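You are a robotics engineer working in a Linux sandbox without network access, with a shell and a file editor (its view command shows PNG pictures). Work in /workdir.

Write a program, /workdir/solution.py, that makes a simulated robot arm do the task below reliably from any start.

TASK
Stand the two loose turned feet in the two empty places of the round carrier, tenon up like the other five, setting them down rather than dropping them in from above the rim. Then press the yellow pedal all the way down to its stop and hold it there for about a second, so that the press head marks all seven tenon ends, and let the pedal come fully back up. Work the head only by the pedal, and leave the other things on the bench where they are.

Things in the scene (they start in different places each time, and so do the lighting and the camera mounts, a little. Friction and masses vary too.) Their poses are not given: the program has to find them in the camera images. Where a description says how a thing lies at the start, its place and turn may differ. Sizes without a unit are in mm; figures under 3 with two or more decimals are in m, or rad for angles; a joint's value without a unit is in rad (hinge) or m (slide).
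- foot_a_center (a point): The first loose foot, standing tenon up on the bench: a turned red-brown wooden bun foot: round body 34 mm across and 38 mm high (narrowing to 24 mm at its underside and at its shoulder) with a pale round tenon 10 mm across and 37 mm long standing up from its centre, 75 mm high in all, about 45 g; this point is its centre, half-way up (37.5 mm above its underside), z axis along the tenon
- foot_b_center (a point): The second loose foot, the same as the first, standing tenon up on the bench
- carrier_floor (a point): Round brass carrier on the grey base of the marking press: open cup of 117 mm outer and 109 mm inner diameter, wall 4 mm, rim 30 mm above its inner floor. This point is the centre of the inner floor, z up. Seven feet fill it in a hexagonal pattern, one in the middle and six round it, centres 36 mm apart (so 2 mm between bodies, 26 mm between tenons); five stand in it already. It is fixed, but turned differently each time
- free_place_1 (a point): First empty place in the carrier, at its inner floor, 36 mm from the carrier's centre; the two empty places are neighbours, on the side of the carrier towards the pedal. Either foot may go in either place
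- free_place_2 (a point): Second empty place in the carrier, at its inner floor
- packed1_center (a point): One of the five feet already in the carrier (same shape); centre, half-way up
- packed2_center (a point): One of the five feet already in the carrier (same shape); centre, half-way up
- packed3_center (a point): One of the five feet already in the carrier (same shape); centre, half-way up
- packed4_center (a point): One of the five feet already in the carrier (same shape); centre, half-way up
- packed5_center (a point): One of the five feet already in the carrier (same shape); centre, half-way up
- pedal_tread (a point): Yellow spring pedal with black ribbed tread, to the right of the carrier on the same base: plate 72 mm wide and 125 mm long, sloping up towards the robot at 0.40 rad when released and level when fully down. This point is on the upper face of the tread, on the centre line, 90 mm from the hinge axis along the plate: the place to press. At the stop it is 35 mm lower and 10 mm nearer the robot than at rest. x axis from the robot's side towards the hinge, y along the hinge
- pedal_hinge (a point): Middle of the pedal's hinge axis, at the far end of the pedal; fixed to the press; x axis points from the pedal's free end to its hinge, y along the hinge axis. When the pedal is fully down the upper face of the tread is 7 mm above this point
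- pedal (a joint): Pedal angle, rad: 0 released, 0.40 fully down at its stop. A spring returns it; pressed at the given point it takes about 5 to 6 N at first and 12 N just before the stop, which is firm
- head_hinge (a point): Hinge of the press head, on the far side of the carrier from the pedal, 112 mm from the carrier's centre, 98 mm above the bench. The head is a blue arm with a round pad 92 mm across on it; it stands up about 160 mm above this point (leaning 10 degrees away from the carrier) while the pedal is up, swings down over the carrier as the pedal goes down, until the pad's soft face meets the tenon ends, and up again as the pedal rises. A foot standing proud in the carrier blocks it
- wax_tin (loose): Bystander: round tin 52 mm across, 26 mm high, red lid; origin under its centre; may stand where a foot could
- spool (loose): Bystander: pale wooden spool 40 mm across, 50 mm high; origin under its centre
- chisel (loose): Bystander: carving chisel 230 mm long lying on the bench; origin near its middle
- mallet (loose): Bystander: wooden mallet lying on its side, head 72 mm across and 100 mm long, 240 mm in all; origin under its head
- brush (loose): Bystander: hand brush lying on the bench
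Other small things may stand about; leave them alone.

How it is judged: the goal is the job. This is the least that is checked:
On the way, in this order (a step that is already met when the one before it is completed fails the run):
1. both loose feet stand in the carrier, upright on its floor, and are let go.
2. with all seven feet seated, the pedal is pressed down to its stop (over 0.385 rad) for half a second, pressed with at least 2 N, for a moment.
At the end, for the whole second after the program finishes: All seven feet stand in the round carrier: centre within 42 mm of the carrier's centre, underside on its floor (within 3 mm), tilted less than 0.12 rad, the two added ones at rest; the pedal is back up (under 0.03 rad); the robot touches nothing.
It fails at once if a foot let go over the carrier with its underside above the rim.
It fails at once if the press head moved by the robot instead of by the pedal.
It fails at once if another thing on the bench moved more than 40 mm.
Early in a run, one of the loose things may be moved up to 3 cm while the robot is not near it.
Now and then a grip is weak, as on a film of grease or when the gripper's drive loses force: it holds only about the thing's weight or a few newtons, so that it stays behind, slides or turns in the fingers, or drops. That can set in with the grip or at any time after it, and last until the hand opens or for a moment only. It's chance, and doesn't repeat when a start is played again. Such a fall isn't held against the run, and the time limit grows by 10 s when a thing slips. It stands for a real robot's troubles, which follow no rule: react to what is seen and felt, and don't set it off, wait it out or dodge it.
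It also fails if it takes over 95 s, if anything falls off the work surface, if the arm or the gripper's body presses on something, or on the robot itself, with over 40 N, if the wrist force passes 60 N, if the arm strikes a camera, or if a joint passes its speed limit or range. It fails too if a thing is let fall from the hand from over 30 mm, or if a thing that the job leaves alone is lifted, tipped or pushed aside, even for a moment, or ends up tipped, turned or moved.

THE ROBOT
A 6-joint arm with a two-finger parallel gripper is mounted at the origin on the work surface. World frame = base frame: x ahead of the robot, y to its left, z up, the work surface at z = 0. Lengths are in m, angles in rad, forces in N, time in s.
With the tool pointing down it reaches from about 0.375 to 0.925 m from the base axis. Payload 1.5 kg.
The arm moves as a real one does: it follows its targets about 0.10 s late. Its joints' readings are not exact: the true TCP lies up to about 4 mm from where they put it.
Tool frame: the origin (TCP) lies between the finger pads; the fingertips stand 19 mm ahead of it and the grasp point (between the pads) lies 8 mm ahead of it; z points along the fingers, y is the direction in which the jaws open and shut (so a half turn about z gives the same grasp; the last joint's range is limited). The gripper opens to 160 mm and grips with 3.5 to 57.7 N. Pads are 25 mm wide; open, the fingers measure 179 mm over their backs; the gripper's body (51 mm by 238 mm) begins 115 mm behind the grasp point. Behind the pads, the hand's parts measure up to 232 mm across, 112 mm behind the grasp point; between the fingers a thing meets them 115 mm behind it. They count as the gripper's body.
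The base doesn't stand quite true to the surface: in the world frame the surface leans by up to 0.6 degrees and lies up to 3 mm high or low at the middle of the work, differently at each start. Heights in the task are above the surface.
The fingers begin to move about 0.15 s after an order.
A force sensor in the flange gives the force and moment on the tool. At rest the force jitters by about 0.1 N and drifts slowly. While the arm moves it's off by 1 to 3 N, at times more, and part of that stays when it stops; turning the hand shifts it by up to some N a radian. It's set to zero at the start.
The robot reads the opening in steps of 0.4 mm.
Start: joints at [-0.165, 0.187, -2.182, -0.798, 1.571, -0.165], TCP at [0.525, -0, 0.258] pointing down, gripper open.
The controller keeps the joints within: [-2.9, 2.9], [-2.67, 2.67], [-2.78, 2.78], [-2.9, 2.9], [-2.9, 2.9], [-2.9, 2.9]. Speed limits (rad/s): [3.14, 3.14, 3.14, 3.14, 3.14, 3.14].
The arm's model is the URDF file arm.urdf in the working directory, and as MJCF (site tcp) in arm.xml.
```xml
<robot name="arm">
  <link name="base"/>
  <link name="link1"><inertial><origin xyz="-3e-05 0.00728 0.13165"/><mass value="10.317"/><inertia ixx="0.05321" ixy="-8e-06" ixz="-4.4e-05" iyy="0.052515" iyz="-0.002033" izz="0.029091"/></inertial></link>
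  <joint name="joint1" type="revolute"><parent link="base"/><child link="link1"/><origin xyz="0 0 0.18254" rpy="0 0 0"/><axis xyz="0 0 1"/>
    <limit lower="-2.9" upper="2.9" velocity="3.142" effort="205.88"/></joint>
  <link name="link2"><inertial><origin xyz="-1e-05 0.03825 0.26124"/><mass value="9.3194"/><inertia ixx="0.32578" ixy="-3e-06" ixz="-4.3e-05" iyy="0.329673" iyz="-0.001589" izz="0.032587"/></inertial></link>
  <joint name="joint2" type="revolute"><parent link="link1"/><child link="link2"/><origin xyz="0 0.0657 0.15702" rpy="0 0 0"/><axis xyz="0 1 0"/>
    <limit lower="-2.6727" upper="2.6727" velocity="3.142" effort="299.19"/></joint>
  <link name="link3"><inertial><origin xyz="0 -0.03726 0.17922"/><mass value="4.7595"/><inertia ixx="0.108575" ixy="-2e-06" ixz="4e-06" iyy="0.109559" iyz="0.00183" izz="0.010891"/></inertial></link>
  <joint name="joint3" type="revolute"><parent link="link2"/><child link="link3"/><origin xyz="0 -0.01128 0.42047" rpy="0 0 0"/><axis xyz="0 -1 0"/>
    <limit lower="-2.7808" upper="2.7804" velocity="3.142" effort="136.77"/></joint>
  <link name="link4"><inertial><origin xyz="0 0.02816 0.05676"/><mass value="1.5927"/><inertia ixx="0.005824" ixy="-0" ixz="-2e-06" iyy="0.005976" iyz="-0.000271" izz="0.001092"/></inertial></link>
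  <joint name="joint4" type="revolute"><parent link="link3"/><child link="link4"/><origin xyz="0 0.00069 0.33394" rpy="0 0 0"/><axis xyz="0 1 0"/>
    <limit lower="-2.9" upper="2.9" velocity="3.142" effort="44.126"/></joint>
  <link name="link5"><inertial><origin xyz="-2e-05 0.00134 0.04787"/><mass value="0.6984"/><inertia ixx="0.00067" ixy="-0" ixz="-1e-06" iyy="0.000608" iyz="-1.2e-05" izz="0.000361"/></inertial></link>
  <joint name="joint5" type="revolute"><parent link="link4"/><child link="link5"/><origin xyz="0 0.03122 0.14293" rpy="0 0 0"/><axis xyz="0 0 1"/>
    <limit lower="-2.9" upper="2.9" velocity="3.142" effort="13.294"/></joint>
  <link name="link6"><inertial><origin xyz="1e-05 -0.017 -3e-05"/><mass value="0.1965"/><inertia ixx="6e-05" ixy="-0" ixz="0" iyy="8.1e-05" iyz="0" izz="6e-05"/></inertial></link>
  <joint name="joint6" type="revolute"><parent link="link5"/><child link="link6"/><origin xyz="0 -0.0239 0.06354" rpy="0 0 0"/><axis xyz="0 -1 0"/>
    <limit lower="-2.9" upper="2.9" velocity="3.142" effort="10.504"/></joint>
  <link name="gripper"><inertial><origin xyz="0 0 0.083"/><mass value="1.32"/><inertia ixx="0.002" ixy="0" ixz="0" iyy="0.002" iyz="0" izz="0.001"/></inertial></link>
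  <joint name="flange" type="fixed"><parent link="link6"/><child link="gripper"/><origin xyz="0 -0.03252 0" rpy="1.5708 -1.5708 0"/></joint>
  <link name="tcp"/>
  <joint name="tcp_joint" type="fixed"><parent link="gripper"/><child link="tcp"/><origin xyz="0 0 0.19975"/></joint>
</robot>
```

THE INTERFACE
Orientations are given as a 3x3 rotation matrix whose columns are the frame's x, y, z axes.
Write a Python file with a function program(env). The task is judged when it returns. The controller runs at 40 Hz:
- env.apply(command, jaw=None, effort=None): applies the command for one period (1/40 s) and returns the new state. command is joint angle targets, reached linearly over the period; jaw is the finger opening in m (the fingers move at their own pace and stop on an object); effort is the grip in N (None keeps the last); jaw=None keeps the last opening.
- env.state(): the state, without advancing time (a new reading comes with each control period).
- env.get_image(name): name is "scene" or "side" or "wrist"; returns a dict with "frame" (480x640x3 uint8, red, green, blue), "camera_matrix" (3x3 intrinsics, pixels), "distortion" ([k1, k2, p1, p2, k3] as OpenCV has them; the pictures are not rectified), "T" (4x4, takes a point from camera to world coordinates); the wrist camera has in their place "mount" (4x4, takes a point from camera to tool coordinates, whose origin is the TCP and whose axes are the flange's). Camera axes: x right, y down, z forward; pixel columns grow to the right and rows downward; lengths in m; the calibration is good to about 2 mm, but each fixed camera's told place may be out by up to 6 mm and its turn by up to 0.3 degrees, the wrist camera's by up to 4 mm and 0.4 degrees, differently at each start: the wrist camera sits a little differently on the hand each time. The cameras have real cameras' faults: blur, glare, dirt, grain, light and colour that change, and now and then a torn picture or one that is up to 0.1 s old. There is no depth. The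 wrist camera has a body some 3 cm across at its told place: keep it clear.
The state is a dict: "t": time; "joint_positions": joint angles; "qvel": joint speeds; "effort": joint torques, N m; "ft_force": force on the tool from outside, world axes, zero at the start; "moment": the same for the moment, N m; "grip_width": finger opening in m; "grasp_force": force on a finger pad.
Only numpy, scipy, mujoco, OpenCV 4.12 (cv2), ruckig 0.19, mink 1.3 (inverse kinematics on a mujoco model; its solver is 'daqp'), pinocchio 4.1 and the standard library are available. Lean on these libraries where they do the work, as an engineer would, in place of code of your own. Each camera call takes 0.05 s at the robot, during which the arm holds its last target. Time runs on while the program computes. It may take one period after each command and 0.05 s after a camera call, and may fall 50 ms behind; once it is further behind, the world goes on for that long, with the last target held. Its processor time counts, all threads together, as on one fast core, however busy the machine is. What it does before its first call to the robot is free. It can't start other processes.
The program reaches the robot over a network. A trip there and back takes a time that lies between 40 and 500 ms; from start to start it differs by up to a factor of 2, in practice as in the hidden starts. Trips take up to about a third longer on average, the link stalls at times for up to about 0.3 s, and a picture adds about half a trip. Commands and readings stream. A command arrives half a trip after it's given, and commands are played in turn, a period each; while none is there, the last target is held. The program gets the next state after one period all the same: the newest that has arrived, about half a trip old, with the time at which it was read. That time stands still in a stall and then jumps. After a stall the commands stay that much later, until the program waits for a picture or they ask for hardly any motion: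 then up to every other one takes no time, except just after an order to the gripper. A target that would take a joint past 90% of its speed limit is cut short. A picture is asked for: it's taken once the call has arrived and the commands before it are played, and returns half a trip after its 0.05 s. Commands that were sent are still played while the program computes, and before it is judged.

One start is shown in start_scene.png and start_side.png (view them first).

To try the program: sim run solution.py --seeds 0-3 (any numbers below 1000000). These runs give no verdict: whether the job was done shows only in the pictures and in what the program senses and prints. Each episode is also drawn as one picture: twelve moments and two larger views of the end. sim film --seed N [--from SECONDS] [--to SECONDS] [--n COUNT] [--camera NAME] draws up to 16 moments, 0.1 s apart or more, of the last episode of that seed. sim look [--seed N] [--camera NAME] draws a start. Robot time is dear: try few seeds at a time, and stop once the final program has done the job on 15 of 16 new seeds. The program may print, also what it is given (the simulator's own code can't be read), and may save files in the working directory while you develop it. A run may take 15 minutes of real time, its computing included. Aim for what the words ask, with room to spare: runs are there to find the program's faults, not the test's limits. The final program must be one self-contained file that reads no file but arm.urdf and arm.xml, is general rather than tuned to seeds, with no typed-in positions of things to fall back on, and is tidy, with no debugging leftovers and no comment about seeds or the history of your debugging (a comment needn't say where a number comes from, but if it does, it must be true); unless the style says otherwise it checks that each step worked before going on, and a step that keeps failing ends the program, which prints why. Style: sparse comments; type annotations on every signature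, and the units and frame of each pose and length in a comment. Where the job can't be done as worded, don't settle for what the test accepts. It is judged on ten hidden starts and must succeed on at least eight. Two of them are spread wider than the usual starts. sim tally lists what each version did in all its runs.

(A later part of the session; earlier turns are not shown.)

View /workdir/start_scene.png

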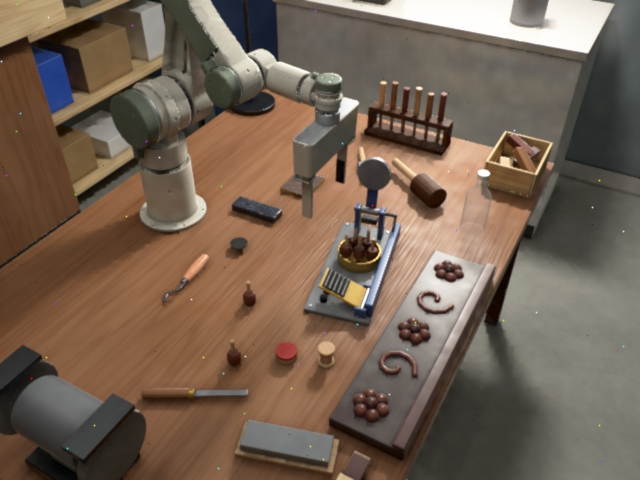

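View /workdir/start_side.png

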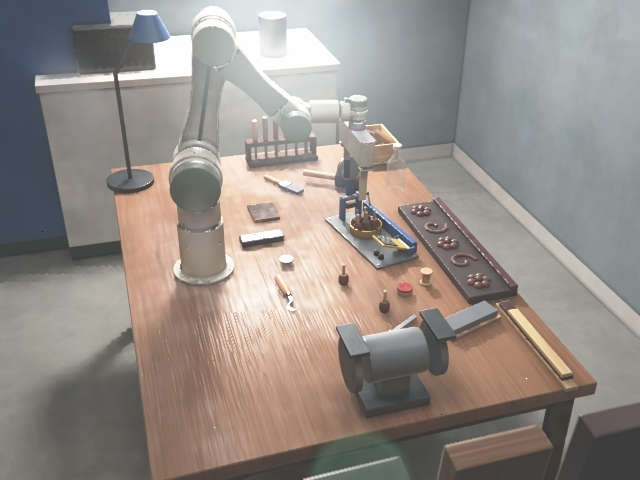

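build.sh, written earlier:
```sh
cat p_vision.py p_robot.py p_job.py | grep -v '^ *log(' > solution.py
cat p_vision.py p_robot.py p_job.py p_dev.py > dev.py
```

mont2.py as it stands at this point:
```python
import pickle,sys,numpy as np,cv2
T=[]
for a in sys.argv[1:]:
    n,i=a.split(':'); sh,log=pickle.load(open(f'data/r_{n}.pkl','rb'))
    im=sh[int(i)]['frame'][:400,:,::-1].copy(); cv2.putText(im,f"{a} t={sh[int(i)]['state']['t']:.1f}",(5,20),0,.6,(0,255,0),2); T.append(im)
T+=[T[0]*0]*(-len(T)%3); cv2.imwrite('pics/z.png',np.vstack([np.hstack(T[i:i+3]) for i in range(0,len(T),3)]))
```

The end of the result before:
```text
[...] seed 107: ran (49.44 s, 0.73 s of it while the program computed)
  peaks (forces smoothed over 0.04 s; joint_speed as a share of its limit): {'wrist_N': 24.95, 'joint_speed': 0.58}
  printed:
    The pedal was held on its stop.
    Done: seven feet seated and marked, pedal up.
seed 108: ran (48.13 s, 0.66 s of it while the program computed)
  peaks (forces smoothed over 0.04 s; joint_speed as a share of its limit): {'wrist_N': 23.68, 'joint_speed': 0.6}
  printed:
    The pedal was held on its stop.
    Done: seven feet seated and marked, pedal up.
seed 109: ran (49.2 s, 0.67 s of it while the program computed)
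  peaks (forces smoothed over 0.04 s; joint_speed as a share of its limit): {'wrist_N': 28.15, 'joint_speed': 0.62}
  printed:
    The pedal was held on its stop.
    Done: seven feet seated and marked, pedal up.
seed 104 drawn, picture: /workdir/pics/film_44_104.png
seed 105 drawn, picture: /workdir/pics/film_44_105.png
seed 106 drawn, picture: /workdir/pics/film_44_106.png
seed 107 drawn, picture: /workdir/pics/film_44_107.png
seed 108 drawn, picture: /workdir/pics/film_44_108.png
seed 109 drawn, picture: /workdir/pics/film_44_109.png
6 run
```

```bash
cd /workdir; sim run solution.py --seeds 110-115 | grep -v drawn; python3 - <<'E'
import cv2,glob,numpy as np
T=[]
for s in range(100,116):
    im=cv2.imread(sorted(glob.glob(f'pics/film_*_{s}.png'))[-1])
    t=np.hstack([cv2.resize(im[675:1045,170:470],(182,225)),im[0:225,30:270],im[450:675,930:1170]]); cv2.putText(t,str(s),(3,220),0,.6,(0,255,0),2); T.append(t)
T+=[T[0]*0]*2; cv2.imwrite('pics/z.png',np.vstack([np.hstack(T[i:i+3]) for i in range(0,18,3)]))
E
sim tally | tail -8
```

View /workdir/pics/z.png

```text
seed 110: ran (49.27 s, 0.65 s of it while the program computed)
  peaks (forces smoothed over 0.04 s; joint_speed as a share of its limit): {'wrist_N': 26.74, 'joint_speed': 0.58}
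  printed:
    The pedal was held on its stop.
    Done: seven feet seated and marked, pedal up.
seed 111: ran (45.7 s, 0.7 s of it while the program computed)
  peaks (forces smoothed over 0.04 s; joint_speed as a share of its limit): {'wrist_N': 23.76, 'joint_speed': 0.58}
  printed:
    The pedal was held on its stop.
    Done: seven feet seated and marked, pedal up.
seed 112: ran (50.88 s, 0.67 s of it while the program computed)
  peaks (forces smoothed over 0.04 s; joint_speed as a share of its limit): {'wrist_N': 24.51, 'joint_speed': 0.59}
  printed:
    The pedal was held on its stop.
    Done: seven feet seated and marked, pedal up.
seed 113: ran (48.73 s, 0.69 s of it while the program computed)
  peaks (forces smoothed over 0.04 s; joint_speed as a share of its limit): {'wrist_N': 26.34, 'joint_speed': 0.58}
  printed:
    The pedal was held on its stop.
    Done: seven feet seated and marked, pedal up.
seed 114: ran (46.76 s, 0.62 s of it while the program computed)
  peaks (forces smoothed over 0.04 s; joint_speed as a share of its limit): {'wrist_N': 23.42, 'joint_speed': 0.58}
  printed:
    The pedal was held on its stop.
    Done: seven feet seated and marked, pedal up.
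seed 115: ran (48.09 s, 0.65 s of it while the program computed)
  peaks (forces smoothed over 0.04 s; joint_speed as a share of its limit): {'wrist_N': 23.1, 'joint_speed': 0.59}
  printed:
    The pedal was held on its stop.
    Done: seven feet seated and marked, pedal up.
6 run
version 3, dev.py: 1 runs, on seeds 0; peak wrist force 32 N, highest fall 0 mm, largest shift of a thing to be left alone 0 mm
version 4, dev.py: 6 runs, on seeds 1-6; peak wrist force 36 N, highest fall 0 mm, largest shift of a thing to be left alone 0 mm
version 5, dev.py: 3 runs, on seeds 6-8; peak wrist force 23 N, highest fall 0 mm, largest shift of a thing to be left alone 0 mm
version 6, drop.py: 4 runs, on seeds 8-11; peak wrist force 25 N, highest fall 81 mm, largest shift of a thing to be left alone 0 mm
version 7, drop.py: 5 runs, on seeds 12-16; peak wrist force 26 N, highest fall 82 mm, largest shift of a thing to be left alone 0 mm
version 8, drop.py: 6 runs, on seeds 14-19; peak wrist force 60 N, highest fall 52 mm, largest shift of a thing to be left alone 0 mm
version 9, drop.py: 4 runs, on seeds 14-15,19-20; peak wrist force 33 N, highest fall 70 mm, largest shift of a thing to be left alone 0 mm
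version 10, solution.py as it stands: 16 runs, on seeds 100-115; peak wrist force 31 N, highest fall 0 mm, largest shift of a thing to be left alone 0 mm
```

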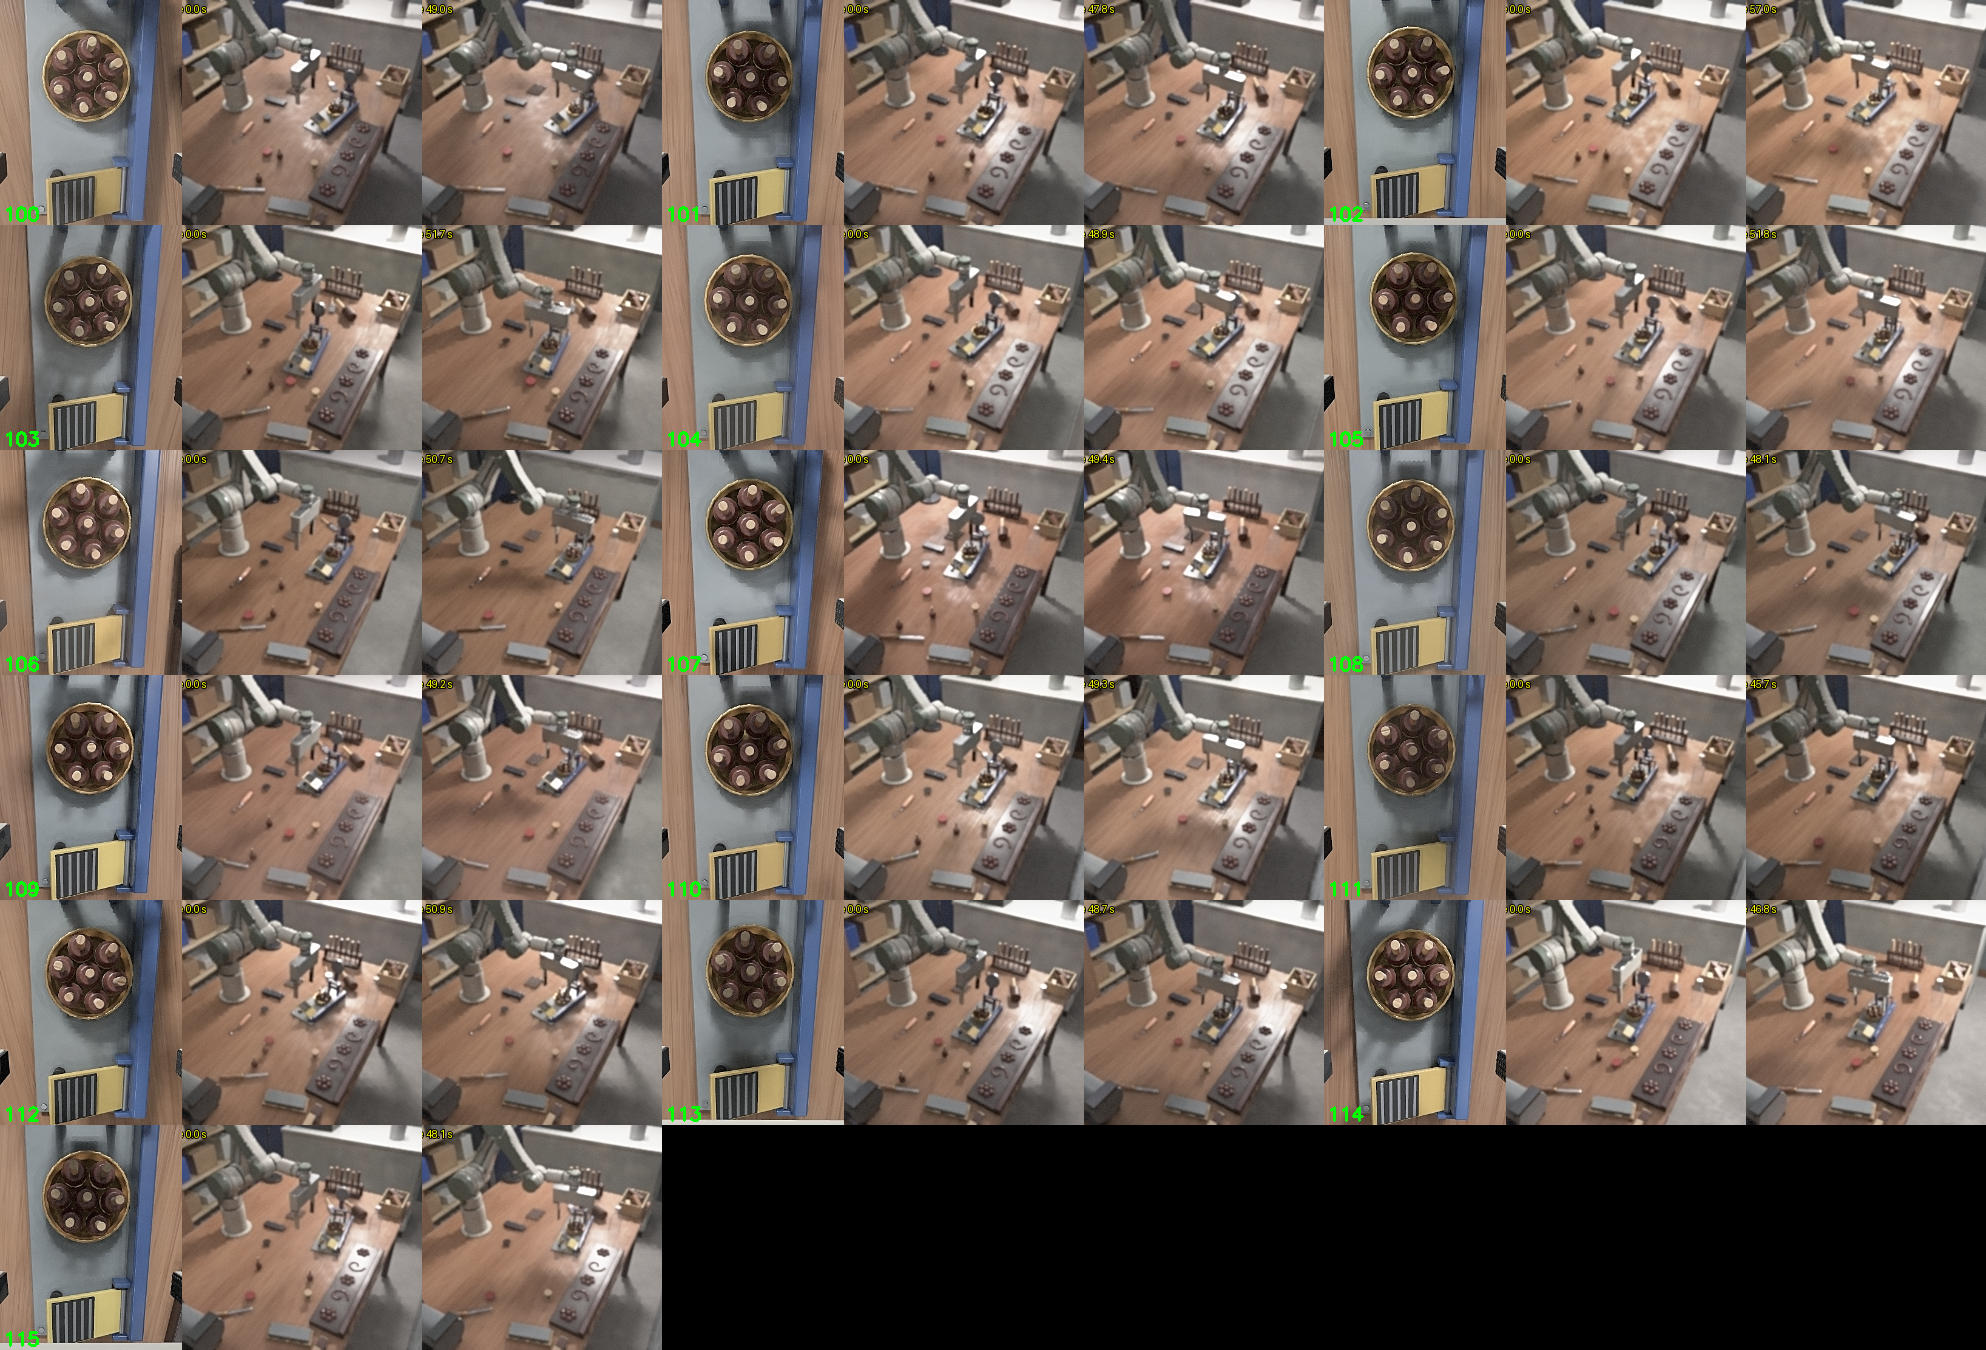

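```bash
cd /workdir; cat > t17.py <<'E'
import pickle, numpy as np, solution as S
class Env:
    def __init__(s,st): s.st=st
    def state(s): return s.st
for n,i,j in ((29524,8,9),(43052,7,8),(61224,7,8),(61224,9,10),(13702,7,8),(49196,7,8)):
    sh,_=pickle.load(open(f'data/r_{n}.pkl','rb')); r=S.Robot(Env(sh[j]['state'])); r.mount=sh[-1]['cal']
    V=[S.View(s,r.forward(s['state']['joint_positions']),r.mount,s['state']['grip_width']) for s in sh]
    job=S.Job(r); job.press=sh[-1]['press']; job.fallen=V[i].eye; job.clearing=S.find_clearing(V[3],job.bench)
    job.packed=[p for p in S.find_places(V[2],job.press) if not S.is_empty(V[2],p)]
    feet=[f for f in job.loose_feet(V[i],V[i].eye,.2) if S.tilt(f)>0]
    if not feet: print(n,'not recognised'); continue
    f=S.triangulate([V[i],V[j]],feet[0])
    try: p=job.plan_righting(f.pose); out=f'plan: width {p.width}, ends at tilt {S.tilt(p.landing@np.linalg.inv(p.grasp)@f.pose):.2f}'
    except S.Failure as e: out=str(e)
    print(n,f'tilt {S.tilt(f.pose):.2f} support {f.support:.2f}',S.is_foot(V[j],f),out)
E
python3 t17.py; mkdir dev; mv p_*.py t*.py v?.py geo.py mont*.py probe.py survey.py dev.py drop.py build.sh data dev/; rm -rf __pycache__; ls; grep -nE 'log\(|seed|pickle|open\(' solution.py; sim tally | tail -1
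```

```text
29524 tilt 1.08 support 0.87 True plan: width 0.034, ends at tilt 1.08
43052 tilt 0.81 support 0.72 True plan: width 0.01, ends at tilt 0.00
61224 tilt 1.56 support 0.83 True plan: width 0.034, ends at tilt 1.56
61224 tilt 1.53 support 0.80 True plan: width 0.034, ends at tilt 0.00
13702 tilt 1.52 support 0.91 True plan: width 0.034, ends at tilt 0.00
49196 tilt 0.90 support 0.63 True plan: width 0.01, ends at tilt 0.00
arm.urdf
arm.xml
dev
pics
solution.py
start_scene.png
start_side.png
58:# Weights on log(red, green, blue).
107:        self.image = np.log(cv2.GaussianBlur(frame.astype(np.float32), (0, 0), 0.7) + 20)
version 10, solution.py as it stands: 16 runs, on seeds 100-115; peak wrist force 31 N, highest fall 0 mm, largest shift of a thing to be left alone 0 mm
```

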